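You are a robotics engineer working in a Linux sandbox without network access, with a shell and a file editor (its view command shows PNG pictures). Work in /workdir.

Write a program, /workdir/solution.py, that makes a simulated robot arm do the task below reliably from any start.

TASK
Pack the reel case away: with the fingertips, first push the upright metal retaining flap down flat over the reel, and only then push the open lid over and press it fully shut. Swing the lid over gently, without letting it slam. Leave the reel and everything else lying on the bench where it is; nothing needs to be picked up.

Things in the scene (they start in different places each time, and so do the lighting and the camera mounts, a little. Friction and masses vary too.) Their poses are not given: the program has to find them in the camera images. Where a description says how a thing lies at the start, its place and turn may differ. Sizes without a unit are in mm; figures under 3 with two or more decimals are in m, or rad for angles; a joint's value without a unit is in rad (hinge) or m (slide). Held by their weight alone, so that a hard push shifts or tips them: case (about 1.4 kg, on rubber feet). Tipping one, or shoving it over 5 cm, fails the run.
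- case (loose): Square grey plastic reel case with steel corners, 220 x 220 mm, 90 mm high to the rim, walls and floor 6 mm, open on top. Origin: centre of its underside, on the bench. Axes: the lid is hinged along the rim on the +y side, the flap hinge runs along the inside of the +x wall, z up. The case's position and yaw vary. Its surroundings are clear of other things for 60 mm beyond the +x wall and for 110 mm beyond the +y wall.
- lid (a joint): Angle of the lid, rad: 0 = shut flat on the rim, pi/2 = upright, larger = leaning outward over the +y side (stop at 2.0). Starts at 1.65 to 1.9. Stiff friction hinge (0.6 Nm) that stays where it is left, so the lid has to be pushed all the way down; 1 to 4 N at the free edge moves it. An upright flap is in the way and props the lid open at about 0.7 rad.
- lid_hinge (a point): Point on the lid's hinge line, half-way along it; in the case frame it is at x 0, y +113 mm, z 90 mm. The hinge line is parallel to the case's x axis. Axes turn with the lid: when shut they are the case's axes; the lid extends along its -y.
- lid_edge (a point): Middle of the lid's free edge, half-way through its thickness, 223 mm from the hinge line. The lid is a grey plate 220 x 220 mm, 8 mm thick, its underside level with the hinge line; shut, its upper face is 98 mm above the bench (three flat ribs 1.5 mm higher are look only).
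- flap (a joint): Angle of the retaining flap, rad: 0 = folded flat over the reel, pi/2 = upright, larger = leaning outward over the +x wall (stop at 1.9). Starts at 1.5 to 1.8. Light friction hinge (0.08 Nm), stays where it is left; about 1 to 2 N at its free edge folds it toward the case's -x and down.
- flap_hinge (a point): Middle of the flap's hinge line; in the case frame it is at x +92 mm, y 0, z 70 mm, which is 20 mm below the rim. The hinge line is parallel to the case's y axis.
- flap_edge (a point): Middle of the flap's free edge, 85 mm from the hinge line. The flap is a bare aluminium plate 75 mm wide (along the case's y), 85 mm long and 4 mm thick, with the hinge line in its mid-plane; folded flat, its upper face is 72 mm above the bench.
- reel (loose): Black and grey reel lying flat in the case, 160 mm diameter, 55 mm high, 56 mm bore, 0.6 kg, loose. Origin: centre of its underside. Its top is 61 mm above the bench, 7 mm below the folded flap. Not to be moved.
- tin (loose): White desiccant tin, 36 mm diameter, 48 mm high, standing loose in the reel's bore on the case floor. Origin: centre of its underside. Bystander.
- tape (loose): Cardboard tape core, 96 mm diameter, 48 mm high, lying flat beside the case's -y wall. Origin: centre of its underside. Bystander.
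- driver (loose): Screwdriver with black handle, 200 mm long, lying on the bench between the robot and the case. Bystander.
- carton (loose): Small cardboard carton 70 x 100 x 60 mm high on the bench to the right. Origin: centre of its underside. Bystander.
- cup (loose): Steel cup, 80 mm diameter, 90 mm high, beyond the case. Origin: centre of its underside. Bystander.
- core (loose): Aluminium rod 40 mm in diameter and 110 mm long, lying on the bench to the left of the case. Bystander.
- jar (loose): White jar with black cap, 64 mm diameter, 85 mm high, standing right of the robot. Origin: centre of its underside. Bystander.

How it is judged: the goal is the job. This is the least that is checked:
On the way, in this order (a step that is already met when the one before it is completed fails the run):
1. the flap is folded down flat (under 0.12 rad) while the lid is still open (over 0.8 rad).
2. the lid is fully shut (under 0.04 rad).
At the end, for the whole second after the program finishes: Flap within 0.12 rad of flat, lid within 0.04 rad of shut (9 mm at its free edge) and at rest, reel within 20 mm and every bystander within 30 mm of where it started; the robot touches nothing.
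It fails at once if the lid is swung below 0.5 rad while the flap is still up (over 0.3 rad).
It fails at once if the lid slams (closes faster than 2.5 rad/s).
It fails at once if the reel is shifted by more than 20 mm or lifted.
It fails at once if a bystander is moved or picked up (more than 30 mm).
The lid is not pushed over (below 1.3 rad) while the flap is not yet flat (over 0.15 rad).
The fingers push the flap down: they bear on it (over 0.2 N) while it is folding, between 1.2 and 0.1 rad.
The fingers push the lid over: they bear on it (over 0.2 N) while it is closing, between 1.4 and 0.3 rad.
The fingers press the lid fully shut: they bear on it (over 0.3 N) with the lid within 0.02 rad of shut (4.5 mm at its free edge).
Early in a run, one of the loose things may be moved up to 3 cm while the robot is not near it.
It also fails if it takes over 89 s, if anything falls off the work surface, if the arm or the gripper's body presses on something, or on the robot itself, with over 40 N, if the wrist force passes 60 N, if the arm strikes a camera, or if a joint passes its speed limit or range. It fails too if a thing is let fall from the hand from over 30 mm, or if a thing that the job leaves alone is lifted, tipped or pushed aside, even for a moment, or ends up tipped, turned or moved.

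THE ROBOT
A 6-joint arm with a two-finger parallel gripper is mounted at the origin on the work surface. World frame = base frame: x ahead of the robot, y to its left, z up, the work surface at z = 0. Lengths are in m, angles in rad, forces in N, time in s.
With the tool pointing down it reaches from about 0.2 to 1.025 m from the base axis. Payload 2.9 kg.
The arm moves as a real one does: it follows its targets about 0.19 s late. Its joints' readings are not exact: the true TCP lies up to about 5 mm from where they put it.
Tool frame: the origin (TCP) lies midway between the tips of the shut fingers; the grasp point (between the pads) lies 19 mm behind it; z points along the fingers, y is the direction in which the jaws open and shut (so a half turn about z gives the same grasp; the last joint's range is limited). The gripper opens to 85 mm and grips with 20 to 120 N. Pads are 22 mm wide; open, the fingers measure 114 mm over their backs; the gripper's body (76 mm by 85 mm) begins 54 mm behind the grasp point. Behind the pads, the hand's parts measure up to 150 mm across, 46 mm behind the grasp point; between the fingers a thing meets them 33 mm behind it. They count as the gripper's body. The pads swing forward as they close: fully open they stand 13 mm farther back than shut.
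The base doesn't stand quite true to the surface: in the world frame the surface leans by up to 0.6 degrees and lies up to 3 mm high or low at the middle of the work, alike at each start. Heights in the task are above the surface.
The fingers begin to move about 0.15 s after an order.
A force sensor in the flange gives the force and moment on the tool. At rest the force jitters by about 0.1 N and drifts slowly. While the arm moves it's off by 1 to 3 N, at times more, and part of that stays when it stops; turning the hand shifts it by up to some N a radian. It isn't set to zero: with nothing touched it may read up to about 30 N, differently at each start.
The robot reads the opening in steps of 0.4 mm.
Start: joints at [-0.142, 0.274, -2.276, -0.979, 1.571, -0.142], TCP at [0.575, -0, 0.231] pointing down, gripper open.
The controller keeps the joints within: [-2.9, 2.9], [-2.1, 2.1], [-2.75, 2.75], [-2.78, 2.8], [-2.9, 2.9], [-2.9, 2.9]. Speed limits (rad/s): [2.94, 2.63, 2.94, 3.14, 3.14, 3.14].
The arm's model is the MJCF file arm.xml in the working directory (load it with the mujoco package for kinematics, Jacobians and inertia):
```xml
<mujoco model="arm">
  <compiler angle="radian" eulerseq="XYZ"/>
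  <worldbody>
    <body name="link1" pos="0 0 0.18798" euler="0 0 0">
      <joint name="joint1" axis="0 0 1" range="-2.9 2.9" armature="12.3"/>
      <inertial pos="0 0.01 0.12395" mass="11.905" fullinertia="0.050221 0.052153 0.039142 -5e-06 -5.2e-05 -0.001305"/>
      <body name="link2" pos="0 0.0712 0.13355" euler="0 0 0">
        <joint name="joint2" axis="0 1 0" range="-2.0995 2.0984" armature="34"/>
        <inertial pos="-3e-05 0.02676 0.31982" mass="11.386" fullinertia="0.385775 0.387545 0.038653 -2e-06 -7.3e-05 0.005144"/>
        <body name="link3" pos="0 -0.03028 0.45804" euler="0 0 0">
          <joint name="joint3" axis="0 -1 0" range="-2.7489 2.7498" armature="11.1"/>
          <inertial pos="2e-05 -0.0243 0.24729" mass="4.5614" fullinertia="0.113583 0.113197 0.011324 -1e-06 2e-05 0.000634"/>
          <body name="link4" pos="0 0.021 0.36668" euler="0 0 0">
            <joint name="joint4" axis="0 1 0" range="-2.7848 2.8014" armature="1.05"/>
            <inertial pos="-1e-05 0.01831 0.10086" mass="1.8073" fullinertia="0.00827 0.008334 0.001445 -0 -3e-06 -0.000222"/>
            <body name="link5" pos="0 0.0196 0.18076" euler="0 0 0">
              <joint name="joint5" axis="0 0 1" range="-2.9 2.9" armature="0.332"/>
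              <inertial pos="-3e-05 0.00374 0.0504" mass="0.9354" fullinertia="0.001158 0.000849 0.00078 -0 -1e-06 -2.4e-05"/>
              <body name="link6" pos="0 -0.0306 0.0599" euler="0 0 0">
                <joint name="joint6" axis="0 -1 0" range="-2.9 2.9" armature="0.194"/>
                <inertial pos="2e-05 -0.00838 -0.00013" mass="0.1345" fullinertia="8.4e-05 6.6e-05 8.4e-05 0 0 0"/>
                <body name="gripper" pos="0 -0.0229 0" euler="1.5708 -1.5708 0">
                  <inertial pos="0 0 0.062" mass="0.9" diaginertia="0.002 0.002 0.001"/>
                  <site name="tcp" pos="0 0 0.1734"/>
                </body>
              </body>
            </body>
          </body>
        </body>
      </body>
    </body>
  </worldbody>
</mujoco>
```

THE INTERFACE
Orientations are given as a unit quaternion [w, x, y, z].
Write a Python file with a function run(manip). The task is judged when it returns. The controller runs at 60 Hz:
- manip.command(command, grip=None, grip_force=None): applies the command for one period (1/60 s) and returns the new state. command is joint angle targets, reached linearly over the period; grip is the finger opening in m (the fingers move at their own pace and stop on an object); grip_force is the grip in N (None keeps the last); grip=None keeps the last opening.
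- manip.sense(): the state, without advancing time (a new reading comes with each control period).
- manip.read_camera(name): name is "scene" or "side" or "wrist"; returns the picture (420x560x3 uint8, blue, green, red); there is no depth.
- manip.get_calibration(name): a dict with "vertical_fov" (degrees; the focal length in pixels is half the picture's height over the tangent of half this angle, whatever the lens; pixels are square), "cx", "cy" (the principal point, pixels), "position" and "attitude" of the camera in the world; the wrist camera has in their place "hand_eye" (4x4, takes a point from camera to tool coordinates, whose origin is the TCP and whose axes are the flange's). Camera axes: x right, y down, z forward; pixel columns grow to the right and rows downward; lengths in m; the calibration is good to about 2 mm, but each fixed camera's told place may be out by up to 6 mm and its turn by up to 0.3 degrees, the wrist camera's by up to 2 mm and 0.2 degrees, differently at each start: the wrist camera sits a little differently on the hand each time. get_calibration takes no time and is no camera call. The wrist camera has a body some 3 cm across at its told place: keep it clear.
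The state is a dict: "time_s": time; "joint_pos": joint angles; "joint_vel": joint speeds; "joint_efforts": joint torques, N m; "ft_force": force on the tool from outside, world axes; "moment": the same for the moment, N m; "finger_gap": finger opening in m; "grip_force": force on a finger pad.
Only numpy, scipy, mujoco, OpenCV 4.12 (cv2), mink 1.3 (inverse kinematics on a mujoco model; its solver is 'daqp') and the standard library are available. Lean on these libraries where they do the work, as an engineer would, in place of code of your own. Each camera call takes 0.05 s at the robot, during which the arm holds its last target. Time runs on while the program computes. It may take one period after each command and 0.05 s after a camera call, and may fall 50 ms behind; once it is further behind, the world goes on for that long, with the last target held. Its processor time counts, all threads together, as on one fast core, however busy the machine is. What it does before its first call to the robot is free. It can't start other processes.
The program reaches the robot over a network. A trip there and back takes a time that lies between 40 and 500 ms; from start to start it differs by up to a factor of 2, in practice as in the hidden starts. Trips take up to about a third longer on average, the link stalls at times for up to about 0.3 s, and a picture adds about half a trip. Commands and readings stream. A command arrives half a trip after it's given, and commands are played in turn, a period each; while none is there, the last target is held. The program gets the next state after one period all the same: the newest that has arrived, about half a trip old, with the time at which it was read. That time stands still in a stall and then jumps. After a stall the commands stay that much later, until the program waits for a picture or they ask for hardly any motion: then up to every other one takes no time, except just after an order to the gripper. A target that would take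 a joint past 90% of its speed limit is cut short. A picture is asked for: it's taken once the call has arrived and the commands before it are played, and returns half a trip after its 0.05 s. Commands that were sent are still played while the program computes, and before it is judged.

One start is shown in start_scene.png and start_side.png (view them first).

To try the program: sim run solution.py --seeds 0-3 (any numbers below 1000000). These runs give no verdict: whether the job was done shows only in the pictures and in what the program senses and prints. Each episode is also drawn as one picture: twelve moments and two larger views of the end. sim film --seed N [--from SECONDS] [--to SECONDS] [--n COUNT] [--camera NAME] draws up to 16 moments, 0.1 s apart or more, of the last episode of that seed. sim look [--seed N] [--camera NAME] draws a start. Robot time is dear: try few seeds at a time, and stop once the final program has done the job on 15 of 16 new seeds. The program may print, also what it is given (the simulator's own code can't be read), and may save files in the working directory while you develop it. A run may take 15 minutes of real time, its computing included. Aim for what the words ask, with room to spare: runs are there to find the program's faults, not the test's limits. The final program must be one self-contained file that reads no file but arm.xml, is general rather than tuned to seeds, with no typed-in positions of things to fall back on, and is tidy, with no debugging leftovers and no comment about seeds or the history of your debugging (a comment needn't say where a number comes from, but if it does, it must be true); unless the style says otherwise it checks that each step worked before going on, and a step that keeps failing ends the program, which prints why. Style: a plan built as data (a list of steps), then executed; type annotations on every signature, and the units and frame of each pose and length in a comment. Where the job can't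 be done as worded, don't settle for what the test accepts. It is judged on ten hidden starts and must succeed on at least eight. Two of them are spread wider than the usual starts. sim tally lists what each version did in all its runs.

View /workdir/start_scene.png

View /workdir/start_side.png

```bash
cd /workdir; ls -la; cat arm.xml | head -5; sim --help; sim run --help; sim look --help; sim film --help; nproc; python -V
```

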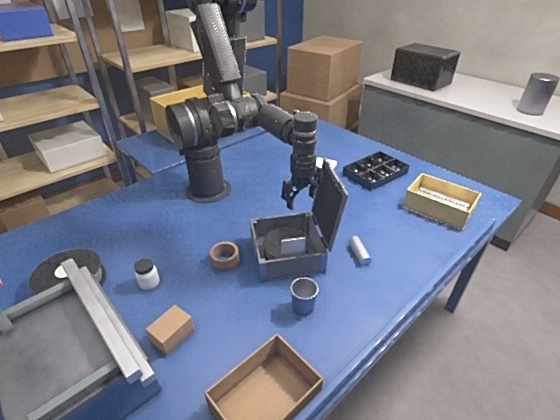

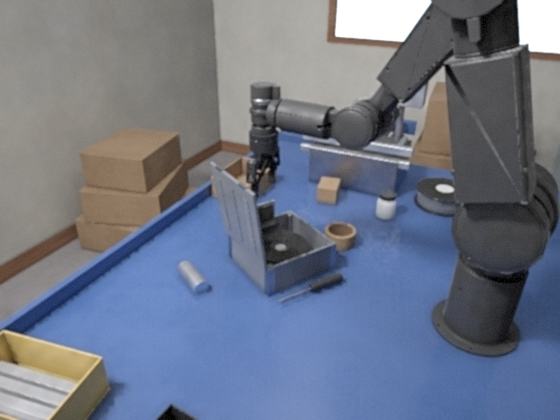

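```text
total 672
drwxr-xr-x  3 agent agent   4096 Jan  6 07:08 .
drwxr-xr-x 23 root  root    4096 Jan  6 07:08 ..
-rw-r--r--  1 agent agent   2091 Jan  1  1970 arm.xml
drwxr-xr-x  2 agent agent   4096 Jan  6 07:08 pics
-rw-r--r--  1 agent agent 367587 Jan  1  1970 start_scene.png
-rw-r--r--  1 agent agent 300279 Jan  1  1970 start_side.png
<mujoco model="arm">
  <compiler angle="radian" eulerseq="XYZ"/>
  <worldbody>
    <body name="link1" pos="0 0 0.18798" euler="0 0 0">
      <joint name="joint1" axis="0 0 1" range="-2.9 2.9" armature="12.3"/>
usage: sim [-h] {run,look,film,tally} ...

positional arguments:
  {run,look,film,tally}

options:
  -h, --help            show this help message and exit
usage: sim run [-h] [--seeds SEEDS] [--film] program

positional arguments:
  program

options:
  -h, --help     show this help message and exit
  --seeds SEEDS
  --film
usage: sim look [-h] [--seed SEED] [--camera CAMERA]

options:
  -h, --help       show this help message and exit
  --seed SEED
  --camera CAMERA
usage: sim film [-h] [--seed SEED] [--from START] [--to STOP] [--n N]
                [--camera CAMERA]

options:
  -h, --help       show this help message and exit
  --seed SEED
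  --from START
  --to STOP
  --n N
  --camera CAMERA
4
Python 3.13.15
```

```bash
cd /workdir; for s in 0 1 2; do sim look --seed $s; done; sim look --seed 1 --camera wrist; ls pics; sim tally
```

```text
picture: /workdir/pics/look_1.png
picture: /workdir/pics/look_2.png
picture: /workdir/pics/look_3.png
picture: /workdir/pics/look_4.png
look_1.png
look_2.png
look_3.png
look_4.png
no runs yet
```

View /workdir/pics/look_1.png

View /workdir/pics/look_2.png

View /workdir/pics/look_3.png

View /workdir/pics/look_4.png

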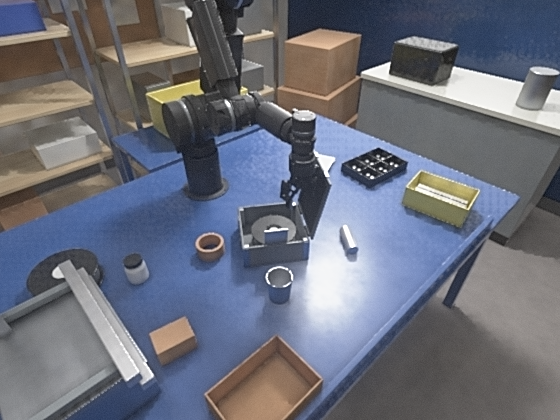

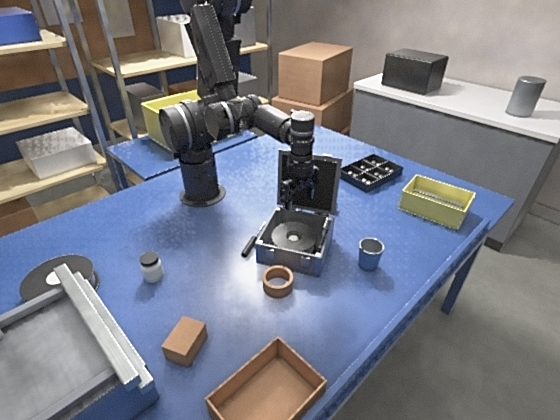

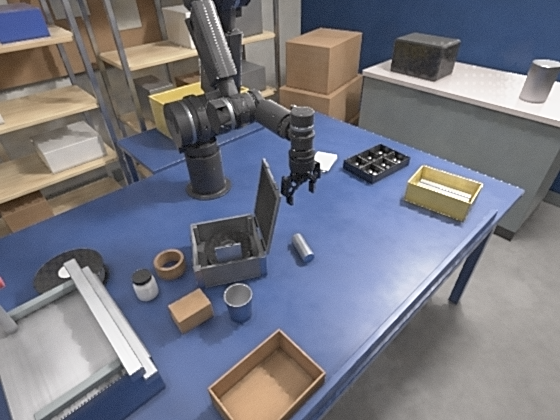

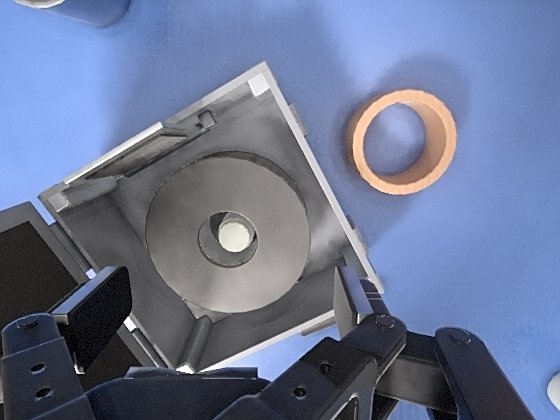

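```bash
mkdir -p /workdir/dev/data; cd /workdir; cat > dev/collect.py <<'E'
import numpy as np, mujoco, mink, pickle, time, os
from scipy.spatial.transform import Rotation as R
m=mujoco.MjModel.from_xml_path('arm.xml'); cfg=mink.Configuration(m)
task=mink.FrameTask('tcp','site',1.0,0.5,lm_damping=1e-4)
def fk(q):
    cfg.update(np.array(q)); return cfg.get_transform_frame_to_world('tcp','site').as_matrix()
def ik(T,q):
    cfg.update(np.array(q)); task.set_target(mink.SE3.from_matrix(T))
    for _ in range(30):
        cfg.integrate_inplace(mink.solve_ik(cfg,[task],1.0,'daqp',1e-6),1.0)
    return cfg.q.copy()
def run(manip):
    s=manip.sense(); q=np.array(s['joint_pos']); T0=fk(q); print(T0.round(3))
    cal={n:manip.get_calibration(n) for n in('scene','side','wrist')}; print(cal)
    shots=[]; log=[]
    def snap(names):
        for n in names:
            t=manip.sense()['time_s']; im=manip.read_camera(n); s=manip.sense()
            shots.append((n,im,fk(s['joint_pos']),np.array(s['joint_pos']),s['time_s']))
    def go(p,dur,rot=None,grip=None):
        nonlocal q
        T=T0.copy(); T[:3,3]=p
        if rot is not None: T[:3,:3]=rot.as_matrix()@T0[:3,:3]
        q1=ik(T,q); n=int(dur*60)
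        for i in range(n+50):
            u=min(1,(i+1)/n); u=u*u*(3-2*u); c=q+(q1-q)*u
            s=manip.command(c,grip=grip); log.append((c,s))
        q=q1
    go([0.575,0,0.40],1.2)
    go([0.52,0,0.52],1.0,grip=0.0); snap(['wrist','scene','side'])
    go([0.52,-0.12,0.42],1.0); snap(['wrist'])
    go([0.62,0.0,0.40],1.0); snap(['wrist'])
    pickle.dump(dict(cal=cal,shots=shots,log=log),open('dev/data/c%d.pkl'%len(os.listdir('dev/data')),'wb'))
E
sim run dev/collect.py --seeds 0-2; ls dev/data
```

```text
seed 0: ran (10.37 s)
  peaks (forces smoothed over 0.04 s; joint_speed as a share of its limit): {'wrist_N': 1.17, 'joint_speed': 0.21}
  printed:
    [[ 1.     0.    -0.001  0.575]
     [ 0.    -1.     0.     0.   ]
     [-0.001 -0.    -1.     0.231]
     [ 0.     0.     0.     1.   ]]
    {'scene': {'vertical_fov': 62.25063443447169, 'cx': 281.16219809735344, 'cy': 213.16167442795444, 'position': array([ 1.15146306, -0.62088935,  0.88781492]), 'attitude': array([-0.39523878,  0.82843296,  0.3573272 , -0.17263375])}, 'side': {'vertical_fov': 50.570195079086695, 'cx': 280.5371543141046, 'cy': 203.4356927666693, 'position': array([0.06755029, 0.92609477, 0.7534118 ]), 'attitude': array([ 0.10899179, -0.19964376,  0.8318768 , -0.50620564])}, 'wrist': {'vertical_fov': 63.35737365973973, 'cx': 284.67725266690366, 'cy': 210.30059357331768, 'hand_eye': array([[ 1.00146337e-03, -9.63112662e-01, -2.69096631e-01,
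             6.80236947e-02],
           [ 9.99999010e-01,  1.23040039e-03, -6.82103749e-04,
             2.08409114e-02],
           [ 9.88039358e-04, -2.69095681e-01,  9.63112942e-01,
            -1.42858683e-01],
           [ 0.00000000e+00,  0.00000000e+00,  0.00000000e+00,
             1.00000000e+00]])}}
seed 1: ran (10.47 s)
  peaks (forces smoothed over 0.04 s; joint_speed as a share of its limit): {'wrist_N': 1.17, 'joint_speed': 0.21}
  printed:
    [[ 1.    -0.    -0.001  0.575]
     [-0.    -1.     0.     0.   ]
     [-0.001 -0.    -1.     0.231]
     [ 0.     0.     0.     1.   ]]
    {'scene': {'vertical_fov': 62.25063443447169, 'cx': 281.16219809735344, 'cy': 213.16167442795444, 'position': array([ 1.1541975 , -0.64256258,  0.84958203]), 'attitude': array([-0.4124795 ,  0.82399159,  0.34788735, -0.17283786])}, 'side': {'vertical_fov': 50.570195079086695, 'cx': 280.5371543141046, 'cy': 203.4356927666693, 'position': array([0.06713912, 0.94052102, 0.76773341]), 'attitude': array([ 0.117551  , -0.18138615,  0.83815773, -0.50077185])}, 'wrist': {'vertical_fov': 63.35737365973973, 'cx': 284.67725266690366, 'cy': 210.30059357331768, 'hand_eye': array([[ 1.00146337e-03, -9.63112662e-01, -2.69096631e-01,
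             6.80236453e-02],
           [ 9.99999010e-01,  1.23040039e-03, -6.82103749e-04,
             2.08414226e-02],
           [ 9.88039358e-04, -2.69095681e-01,  9.63112942e-01,
            -1.42858804e-01],
           [ 0.00000000e+00,  0.00000000e+00,  0.00000000e+00,
             1.00000000e+00]])}}
seed 2: ran (10.18 s)
  peaks (forces smoothed over 0.04 s; joint_speed as a share of its limit): {'wrist_N': 1.18, 'joint_speed': 0.21}
  printed:
    [[ 1.    -0.    -0.001  0.575]
     [-0.    -1.     0.     0.   ]
     [-0.001 -0.    -1.     0.231]
     [ 0.     0.     0.     1.   ]]
    {'scene': {'vertical_fov': 62.25063443447169, 'cx': 281.16219809735344, 'cy': 213.16167442795444, 'position': array([ 1.17074941, -0.61482907,  0.87351309]), 'attitude': array([-0.39143975,  0.82914946,  0.35496099, -0.18245218])}, 'side': {'vertical_fov': 50.570195079086695, 'cx': 280.5371543141046, 'cy': 203.4356927666693, 'position': array([0.06344604, 0.94459957, 0.78946864]), 'attitude': array([ 0.11312679, -0.19674481,  0.83605418, -0.49950697])}, 'wrist': {'vertical_fov': 63.35737365973973, 'cx': 284.67725266690366, 'cy': 210.30059357331768, 'hand_eye': array([[ 1.00146337e-03, -9.63112662e-01, -2.69096631e-01,
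             6.80237025e-02],
           [ 9.99999010e-01,  1.23040039e-03, -6.82103749e-04,
             2.08424542e-02],
           [ 9.88039358e-04, -2.69095681e-01,  9.63112942e-01,
            -1.42859150e-01],
           [ 0.00000000e+00,  0.00000000e+00,  0.00000000e+00,
             1.00000000e+00]])}}
seed 0 drawn, picture: /workdir/pics/film_3_0.png
seed 1 drawn, picture: /workdir/pics/film_3_1.png
seed 2 drawn, picture: /workdir/pics/film_3_2.png
3 run
c0.pkl
c1.pkl
c2.pkl
```

```bash
cd /workdir; cat > dev/v.py <<'E'
import pickle,cv2,numpy as np
rows=[]
for i in range(3):
    d=pickle.load(open(f'dev/data/c{i}.pkl','rb'))
    rows.append(np.hstack([s[1] for s in d['shots'] if s[0]=='wrist']))
    print([round(s[4],2) for s in d['shots']])
    L=d['log']; c=np.array([l[0] for l in L]); q=np.array([l[1]['joint_pos'] for l in L]); 
    print([ (k,np.abs(c[k:120][:80]*0+c[:80]-q[k:k+80]).mean().round(4)) for k in range(10,40,4)])
    print(np.round(q[-1]-c[-1],5), L[-1][1])
    print(np.array([l[1]['ft_force'] for l in L[::25]]).round(1).T)
cv2.imwrite('dev/a.png',np.vstack(rows))
cv2.imwrite('dev/b.png',np.vstack([np.hstack([s[1] for s in pickle.load(open(f'dev/data/c{i}.pkl','rb'))['shots'] if s[0]!='wrist']) for i in range(3)]))
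E
python dev/v.py
```

View /workdir/dev/a.png

View /workdir/dev/b.png

```text
[4.06, 4.34, 4.6, 6.71, 8.81]
[(10, np.float64(0.024)), (14, np.float64(0.015)), (18, np.float64(0.0059)), (22, np.float64(0.0041)), (26, np.float64(0.0127)), (30, np.float64(0.0213)), (34, np.float64(0.0296)), (38, np.float64(0.0374))]
[-5.60e-04 -1.13e-03 -1.10e-04 -2.00e-05  3.00e-05 -7.00e-05] {'time_s': 8.5417, 'joint_pos': array([-0.13242759,  0.08614341, -1.90697914, -0.42214606,  1.57082048,
       -0.13193317]), 'joint_vel': array([0.00317938, 0.01263237, 0.00096897, 0.00097782, 0.00011833,
       0.00113099]), 'joint_efforts': array([ 15.97201141,  17.12611879,  46.65470913, -12.65844851,
        -1.51464078,   1.83130414]), 'ft_force': array([-0.16065278, -2.35969905, -8.39444268]), 'moment': array([ 0.15660403, -0.02127197,  0.00236633]), 'grip_force': 0.0, 'finger_gap': 0.0}
[[-0.2 -0.5  0.  -0.7  0.2  0.2 -0.6 -0.3 -0.2  0.3  0.8 -0.2 -0.4 -0.1
   0.  -0.6 -0.3  0.  -0.1]
 [-1.9 -2.3 -2.8 -1.8 -2.6 -2.2 -2.5 -2.  -2.4 -2.5 -1.9 -1.8 -2.8 -1.7
  -2.2 -3.7 -2.5 -2.  -2.4]
 [-8.3 -9.6 -8.4 -8.2 -8.4 -8.8 -9.7 -9.1 -8.2 -7.9 -8.  -8.8 -8.8 -8.2
  -8.3 -7.4 -8.9 -7.8 -8.6]]
[4.09, 4.4, 4.7, 6.84, 8.98]
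[(10, np.float64(0.0275)), (14, np.float64(0.0185)), (18, np.float64(0.0094)), (22, np.float64(0.0017)), (26, np.float64(0.0093)), (30, np.float64(0.018)), (34, np.float64(0.0264)), (38, np.float64(0.0344))]
[-5.80e-04 -1.36e-03 -2.20e-04 -5.00e-05 -3.00e-05 -5.00e-05] {'time_s': 8.675, 'joint_pos': array([-0.13245677,  0.08589861, -1.90713834, -0.42226802,  1.57078084,
       -0.13195498]), 'joint_vel': array([0.00331375, 0.00890175, 0.00157442, 0.00137012, 0.00024404,
       0.00055738]), 'joint_efforts': array([ 16.00733368,  19.82130847,  46.61582439, -12.62666278,
        -1.12257268,   1.8266748 ]), 'ft_force': array([ 2.64433443,  5.43918002, -9.76154631]), 'moment': array([ 0.09637661, -0.06573031, -0.0112208 ]), 'grip_force': 0.0, 'finger_gap': 0.0}
[[  3.3   2.7   2.    3.4   3.1   3.5   3.2   3.3   3.1   2.8   2.6   3.2
    3.3   3.2   3.2   2.1   3.    2.7   2.6]
 [  5.7   5.8   5.9   6.    6.4   6.4   6.    5.    6.    6.2   6.1   5.7
    5.7   5.9   6.5   5.6   6.2   5.6   5.5]
 [ -9.6 -10.2  -9.2  -9.7 -10.2 -10.2 -10.8  -9.8  -8.8  -9.9 -10.2 -10.
  -10.3 -10.1  -9.6 -10.  -10.   -9.4  -9.5]]
[4.1, 4.42, 4.75, 6.92, 9.07]
[(10, np.float64(0.0297)), (14, np.float64(0.0207)), (18, np.float64(0.0116)), (22, np.float64(0.0028)), (26, np.float64(0.0072)), (30, np.float64(0.0159)), (34, np.float64(0.0244)), (38, np.float64(0.0325))]
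[-6.70e-04 -1.58e-03 -1.70e-04 -5.00e-05 -4.00e-05 -1.20e-04] {'time_s': 8.75, 'joint_pos': array([-0.13254299,  0.08568379, -1.90704762, -0.42219188,  1.57078063,
       -0.13198063]), 'joint_vel': array([ 0.00359035,  0.00749635,  0.00090518, -0.00319353, -0.00061105,
        0.00071329]), 'joint_efforts': array([ 16.00340461,  22.14094488,  46.66378339, -12.59128396,
        -1.04264775,   1.84663249]), 'ft_force': array([ 0.53930085, -5.64500382, -2.04622181]), 'moment': array([-0.02309378,  0.03535815, -0.08944057]), 'grip_force': 0.0, 'finger_gap': 0.0}
[[ 0.7  0.9  0.8  0.4  1.1  1.2  1.   1.2  1.2  1.   0.6  0.9  0.2  0.
   1.1  0.3  0.6  0.6  0.5]
 [-5.8 -5.6 -5.  -5.1 -5.2 -5.6 -5.5 -5.7 -5.4 -5.3 -5.4 -4.7 -5.1 -5.1
  -5.  -5.7 -5.6 -6.  -5.7]
 [-2.5 -2.9 -4.2 -2.9 -2.6 -2.4 -3.3 -2.4 -2.4 -2.8 -3.3 -2.5 -2.8 -2.7
  -2.4 -2.2 -2.3 -2.5 -2.5]]
```

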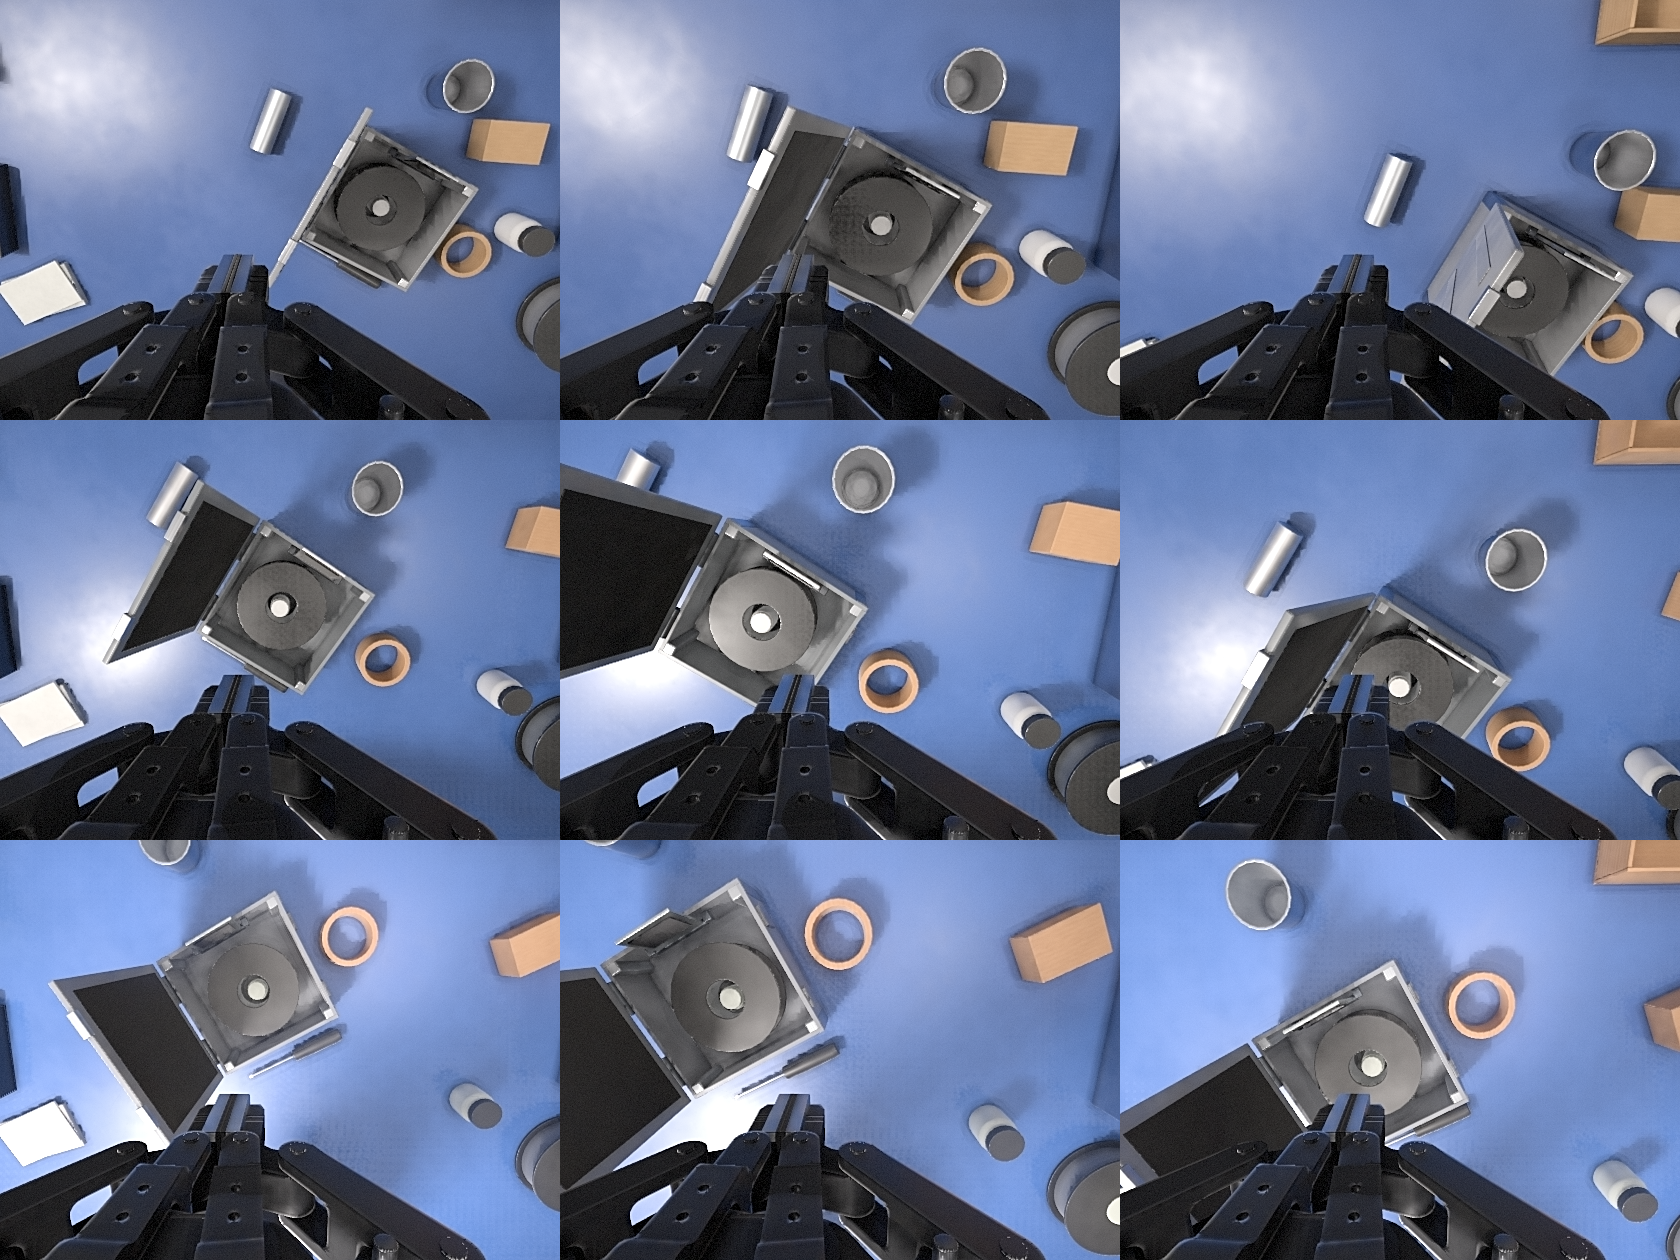

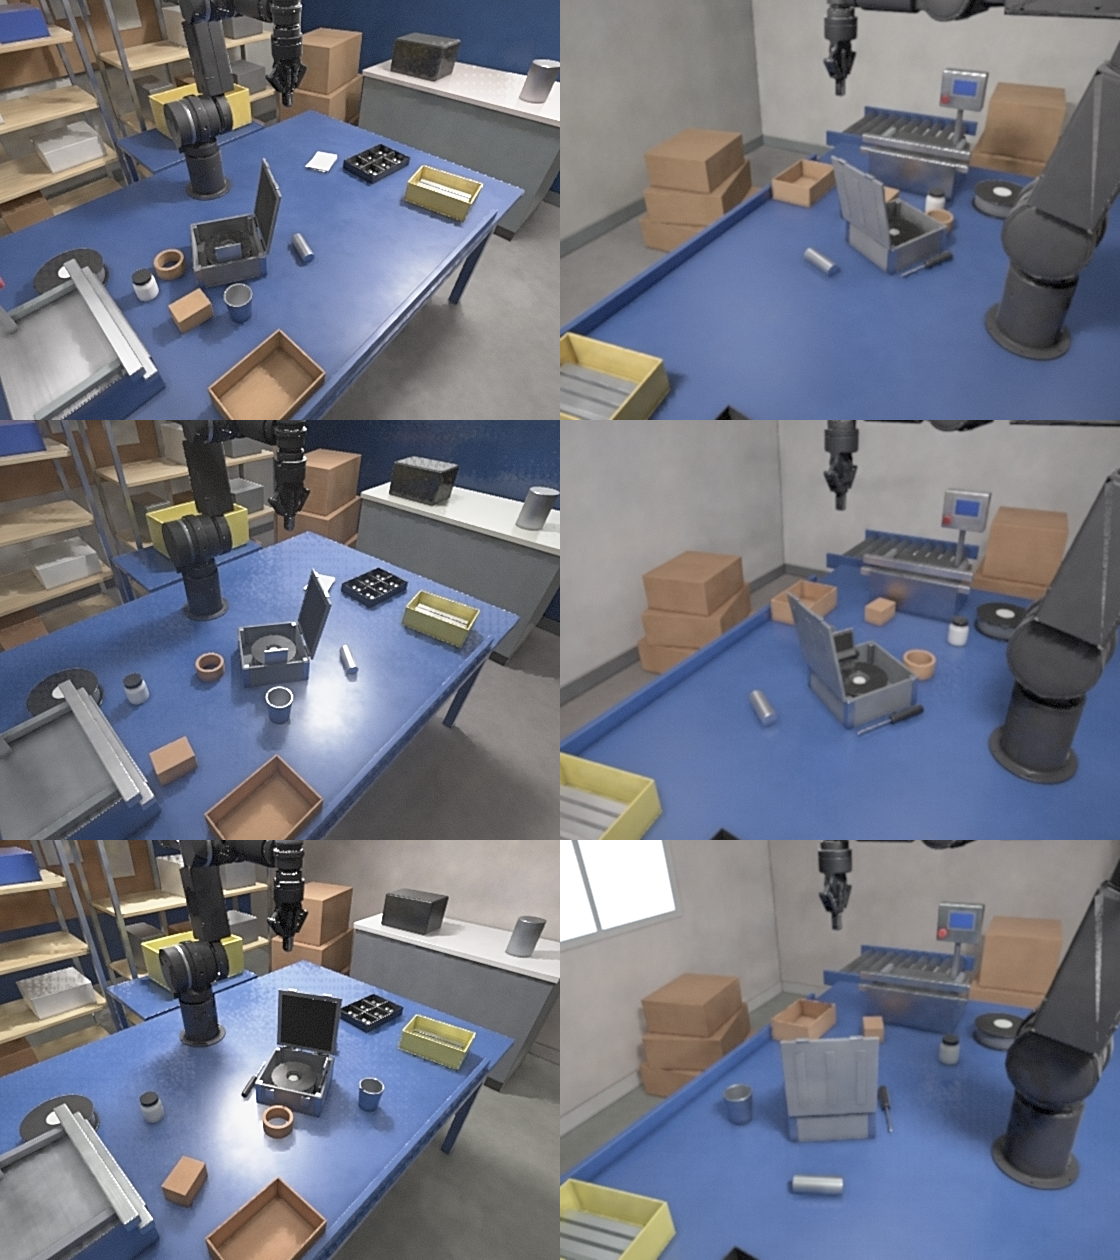

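```bash
cd /workdir; cat > dev/v2.py <<'E'
import pickle,cv2,numpy as np
rows=[]
for i in range(3):
    d=pickle.load(open(f'dev/data/c{i}.pkl','rb')); r=[]
    for s in d['shots'][:3]:
        im=cv2.GaussianBlur(s[1].astype(np.float32),(0,0),0.8)
        b=(im[...,0]-im[...,2])/(im[...,0]+im[...,2]+30)
        r.append(np.clip(b*500+50,0,255).astype(np.uint8))
    rows.append(np.hstack(r))
cv2.imwrite('dev/a.png',np.vstack(rows))
d=pickle.load(open(f'dev/data/c1.pkl','rb'));e=pickle.load(open(f'dev/data/c2.pkl','rb'))
cv2.imwrite('dev/b.png',cv2.resize(np.hstack([d['shots'][0][1][30:300,90:400],e['shots'][0][1][30:300,40:350]]),None,fx=3,fy=3,interpolation=cv2.INTER_CUBIC))
E
python dev/v2.py
```

View /workdir/dev/a.png

View /workdir/dev/b.png

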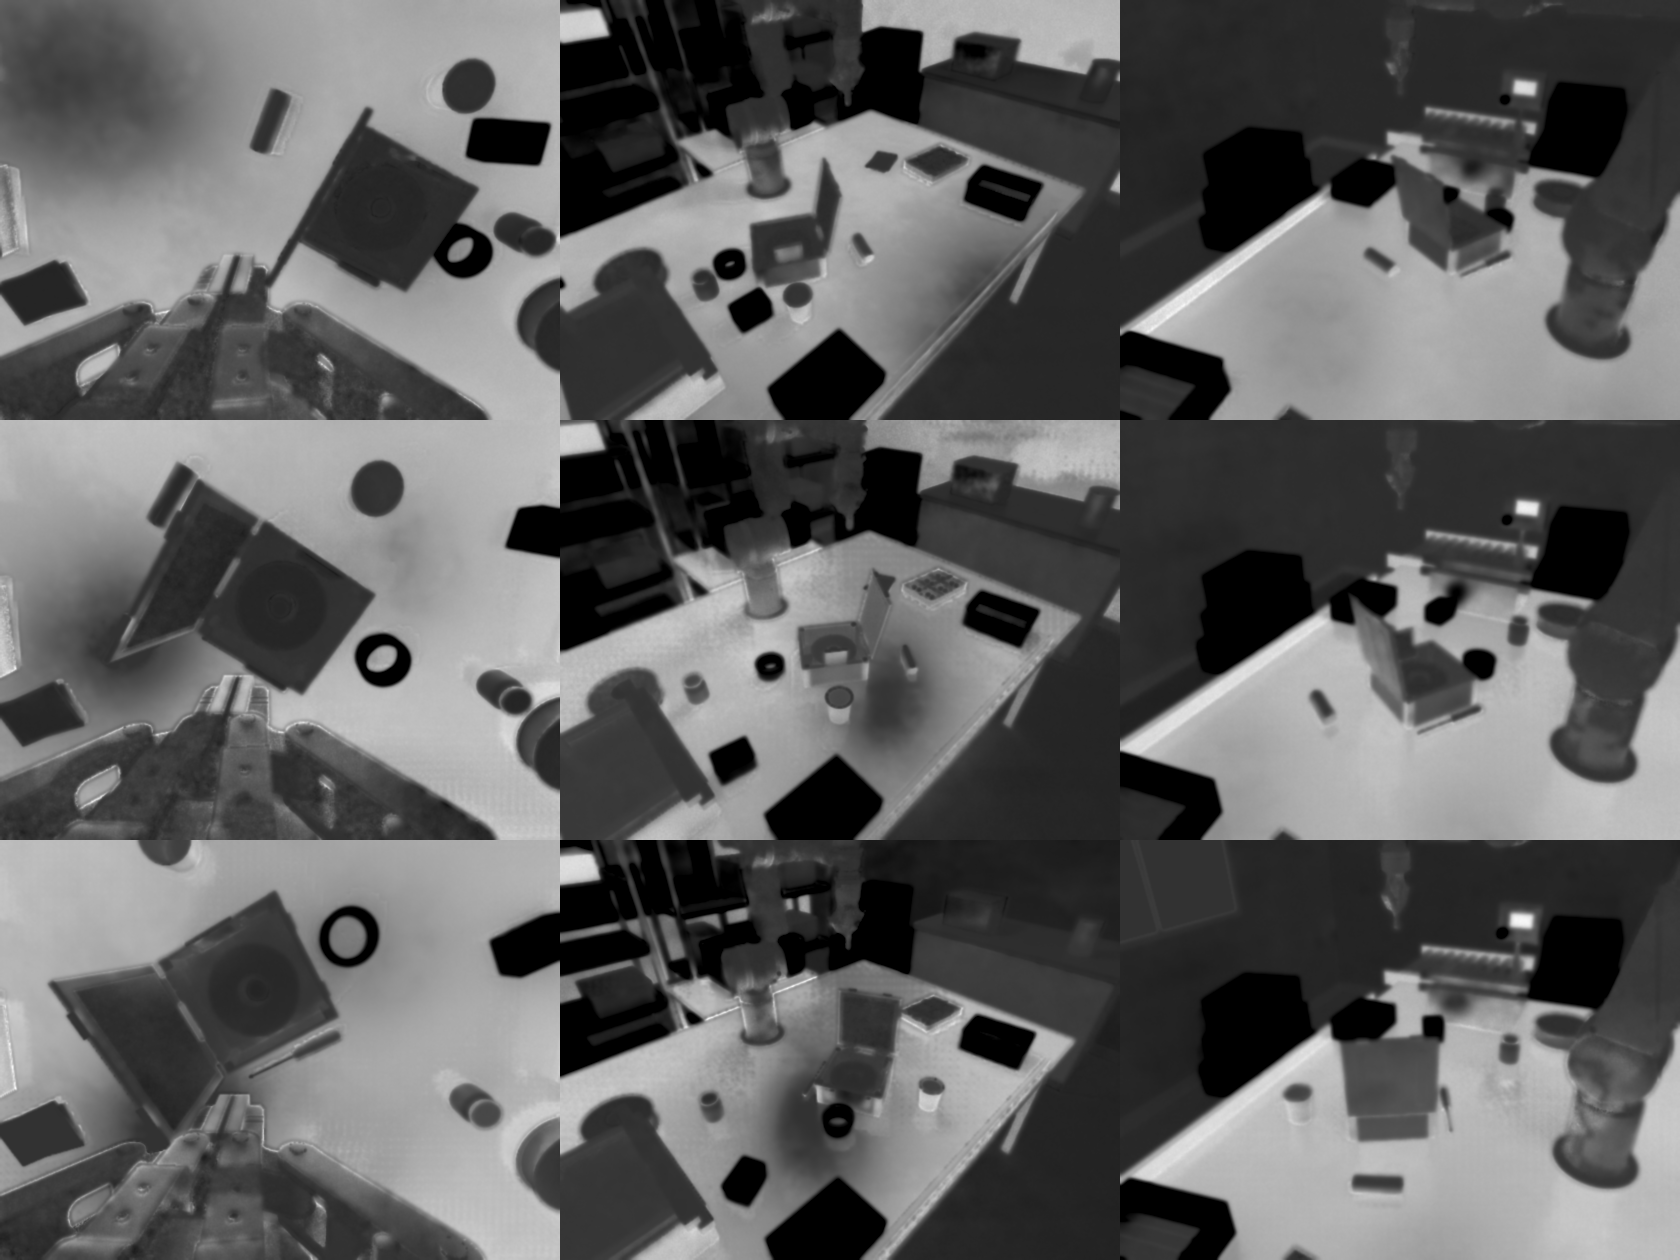

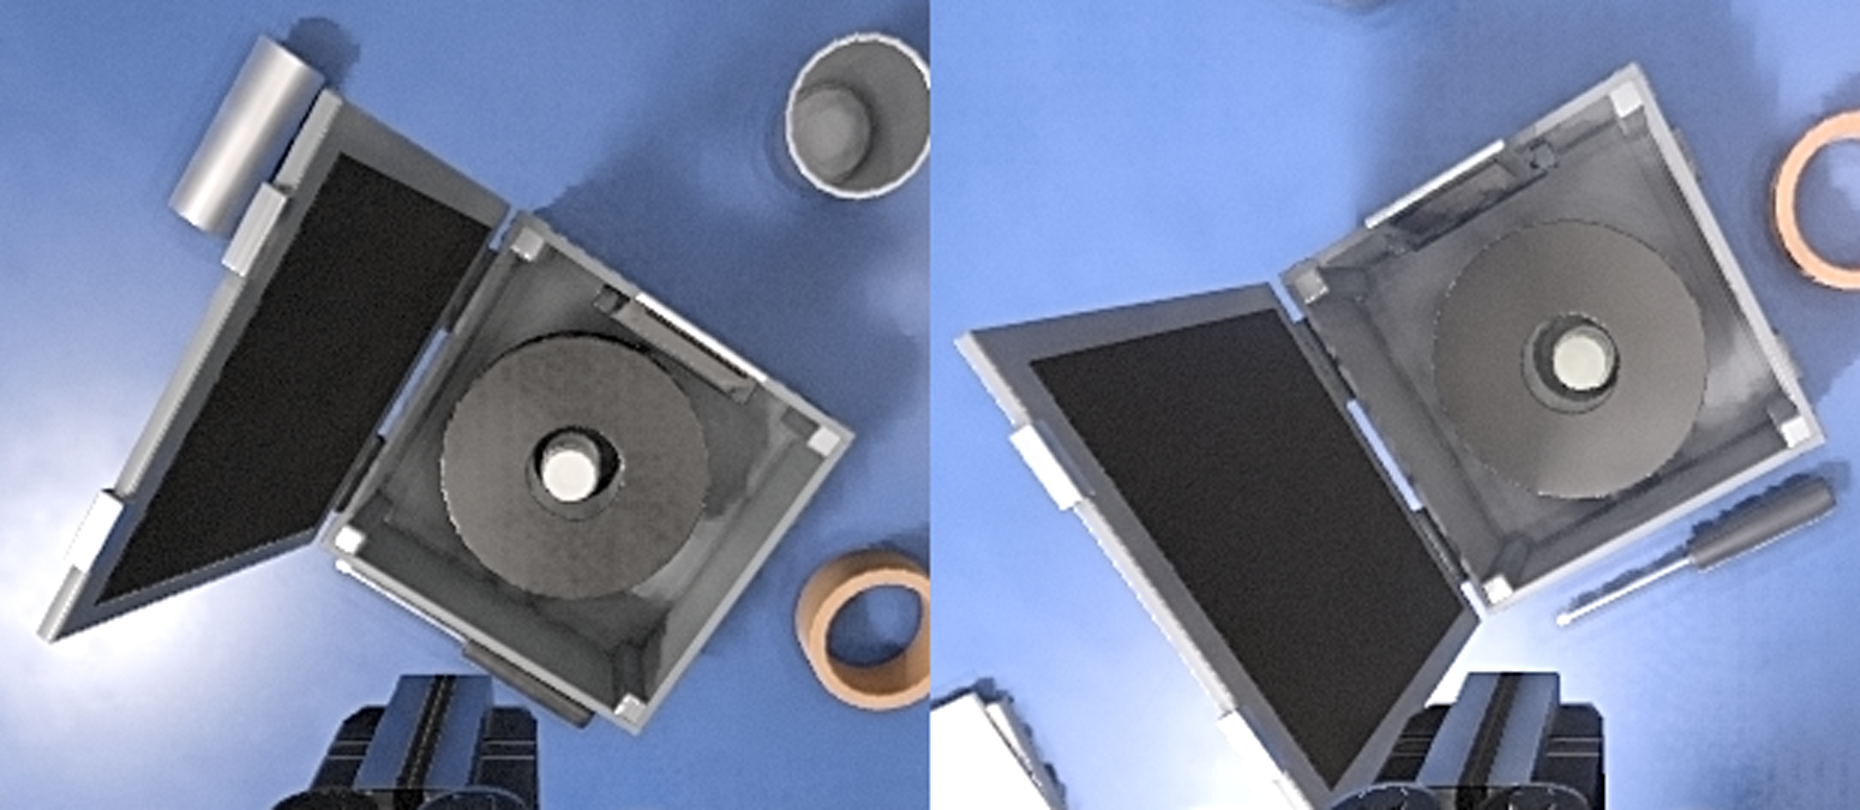

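```bash
cd /workdir; for s in 10 11 12 13 14 15 16 17 18 19 20 21; do sim look --seed $s >/dev/null; done; python - <<'E'
import cv2,numpy as np
im=[cv2.imread(f'pics/look_{i}.png')[90:340,100:450] for i in range(5,17)]
cv2.imwrite('dev/a.png',np.vstack([np.hstack(im[i:i+4]) for i in (0,4,8)]))
E
cat > dev/reach.py <<'E'
import numpy as np, mujoco, mink, itertools
from scipy.spatial.transform import Rotation as R
m=mujoco.MjModel.from_xml_path('arm.xml'); cfg=mink.Configuration(m)
task=mink.FrameTask('tcp','site',1.0,0.5,lm_damping=1e-3)
q0=np.array([-0.142, 0.274, -2.276, -0.979, 1.571, -0.142])
def ik(T,q):
    cfg.update(q); task.set_target(mink.SE3.from_matrix(T))
    for _ in range(25):
        v=mink.solve_ik(cfg,[task],1.0,'daqp',1e-4); v*=min(1,0.3/np.abs(v).max().clip(1e-9)); cfg.integrate_inplace(v,1.0)
        if np.abs(v).max()<1e-4:break
    return cfg.q.copy(), np.linalg.norm(task.compute_error(cfg))
D=np.diag([1.,-1,-1])
def ori(lean,az,tw):
    a=np.radians(az); return (R.from_rotvec(np.radians(lean)*np.array([-np.sin(a),np.cos(a),0]))*R.from_euler('z',tw,degrees=True)).as_matrix()@D
def spheres():
    d=cfg.data; P=d.xpos; out=[]
    def seg(a,b,r): out.extend([(*(a+(b-a)*u),r) for u in np.linspace(0,1,8)])
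    ax4=d.xaxis[3]
    seg(P[3],P[4],0.06); seg(P[4]-.04*ax4,P[4]+.04*ax4,.06); seg(P[4],P[6],.05)
    t=d.site_xpos[0]; M=d.site_xmat[0].reshape(3,3); z=M[:,2]
    seg(t-.11*z,t-.25*z,.045); seg(t-.075*z+.05*M[:,1],t-.075*z-.05*M[:,1],.025)
    c=t+M@[.068,.021,-.143]; seg(c,c,.025)
    return np.array(out)
def boxd(p,c,h): return np.linalg.norm(np.maximum(np.abs(p-c)-h,0),axis=1)
def clear(Tc,lids):
    S=spheres(); p=(S[:,:3]-Tc[:3,3])@Tc[:3,:3]; r=S[:,3]; o=(boxd(p,[0,0,.045],[.11,.11,.045])-r).min()
    for l in lids:
        pl=(p-[0,.113,.09])@R.from_euler('x',-l).as_matrix(); o=min(o,(boxd(pl,[0,-.113,.004],[.11,.11,.004])-r).min())
    return o
def ev(kind,O):
    res=[]
    for x,y,yaw in itertools.product([.42,.55,.72],[-.25,0,.2],[-55,-30,0,30,55]):
        Tc=np.eye(4); Tc[:3,:3]=R.from_euler('z',yaw,degrees=True).as_matrix(); Tc[:2,3]=x,y; q=q0; c=1; mx=np.zeros(6); e=0
        for a in (2.05,1.5,.8,0):
            T=np.eye(4); T[:3,:3]=O
            T[:3,3]=[.092-.062*np.cos(a)+.01*np.sin(a),0,.07+.062*np.sin(a)+.008*np.cos(a)] if kind=='f' else [0,.113-.2*np.cos(a)+.018*np.sin(a),.09+.2*np.sin(a)+.012*np.cos(a)]
            q,er=ik(Tc@T,q); e=max(e,er); mx=np.maximum(mx,np.abs(q)); c=min(c,clear(Tc,(1.65,1.9) if kind=='f' else (min(a,1.9),)))
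        res.append((c,mx[2],mx[3],mx[4],mx[5],e,x,y,yaw))
    r=np.array(res); print(kind,'clear',r[:,0].min().round(3),r[r[:,0].argmin(),6:],'n<15mm',(r[:,0]<.015).sum(),'q3',r[:,1].max().round(2),r[r[:,1].argmax(),6:],'n>2.55',(r[:,1]>2.55).sum(),'q456',r[:,2:5].max(0).round(2),'fail',(r[:,5]>1e-3).sum())
for a in [(25,0,0),(30,-20,-20),(30,-30,-30),(35,-30,-30),(35,-40,-40),(40,-30,-30)]: print(a,end=' '); ev('f',ori(*a))
for a in [(25,90,90),(25,90,-90),(30,70,70),(30,60,60),(35,60,60),(35,50,50),(40,45,45),(30,90,0)]: print(a,end=' '); ev('l',ori(*a))
E
python dev/reach.py
```

View /workdir/dev/a.png

```text
(25, 0, 0) f clear -0.05 [ 0.42 -0.25 55.  ] n<15mm 18 q3 2.53 [  0.42   0.2  -55.  ] n>2.55 0 q456 [1.59 1.93 1.39] fail 0
(30, -20, -20) f clear -0.042 [ 0.42 -0.25 55.  ] n<15mm 9 q3 2.63 [  0.42   0.2  -55.  ] n>2.55 1 q456 [1.58 2.07 1.25] fail 0
(30, -30, -30) f clear -0.022 [ 0.42 -0.25 55.  ] n<15mm 8 q3 2.69 [  0.42   0.2  -55.  ] n>2.55 2 q456 [1.86 2.09 1.44] fail 0
(35, -30, -30) f clear -0.015 [ 0.42 -0.25 55.  ] n<15mm 3 q3 2.69 [  0.42   0.2  -55.  ] n>2.55 2 q456 [1.82 2.18 1.41] fail 0
(35, -40, -40) f clear 0.003 [ 0.42 -0.25 55.  ] n<15mm 3 q3 2.74 [  0.42   0.2  -55.  ] n>2.55 3 q456 [2.18 2.18 1.62] fail 0
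(40, -30, -30) f clear -0.005 [ 0.42 -0.25 55.  ] n<15mm 3 q3 2.68 [  0.42   0.2  -55.  ] n>2.55 1 q456 [1.76 2.26 1.37] fail 2
(25, 90, 90) l clear 0.006 [  0.72   0.2  -55.  ] n<15mm 1 q3 2.75 [ 0.42 -0.25 30.  ] n>2.55 18 q456 [2.7  1.49 2.9 ] fail 11
(25, 90, -90) l clear 0.005 [  0.72   0.2  -55.  ] n<15mm 1 q3 2.75 [ 0.42 -0.25 30.  ] n>2.55 18 q456 [2.7  1.93 2.9 ] fail 12
(30, 70, 70) l clear -0.017 [  0.72   0.2  -55.  ] n<15mm 3 q3 2.75 [ 0.42 -0.25 30.  ] n>2.55 12 q456 [2.59 1.62 2.9 ] fail 9
(30, 60, 60) l clear -0.017 [  0.72   0.2  -55.  ] n<15mm 4 q3 2.75 [ 0.42 -0.25 55.  ] n>2.55 8 q456 [2.44 1.69 2.66] fail 8
(35, 60, 60) l clear -0.024 [  0.72   0.2  -55.  ] n<15mm 4 q3 2.75 [ 0.42 -0.25 55.  ] n>2.55 8 q456 [2.58 1.71 2.66] fail 8
(35, 50, 50) l clear -0.022 [  0.72   0.2  -55.  ] n<15mm 42 q3 2.75 [ 0.42 -0.25 55.  ] n>2.55 6 q456 [2.45 1.79 2.46] fail 7
(40, 45, 45) l clear -0.025 [  0.72   0.2  -55.  ] n<15mm 44 q3 2.75 [ 0.42 -0.25 55.  ] n>2.55 4 q456 [2.47 1.86 2.37] fail 8
(30, 90, 0) l clear -0.01 [  0.72   0.2  -55.  ] n<15mm 1 q3 2.75 [ 0.42 -0.25 30.  ] n>2.55 16 q456 [2.78 2.01 2.4 ] fail 11
```

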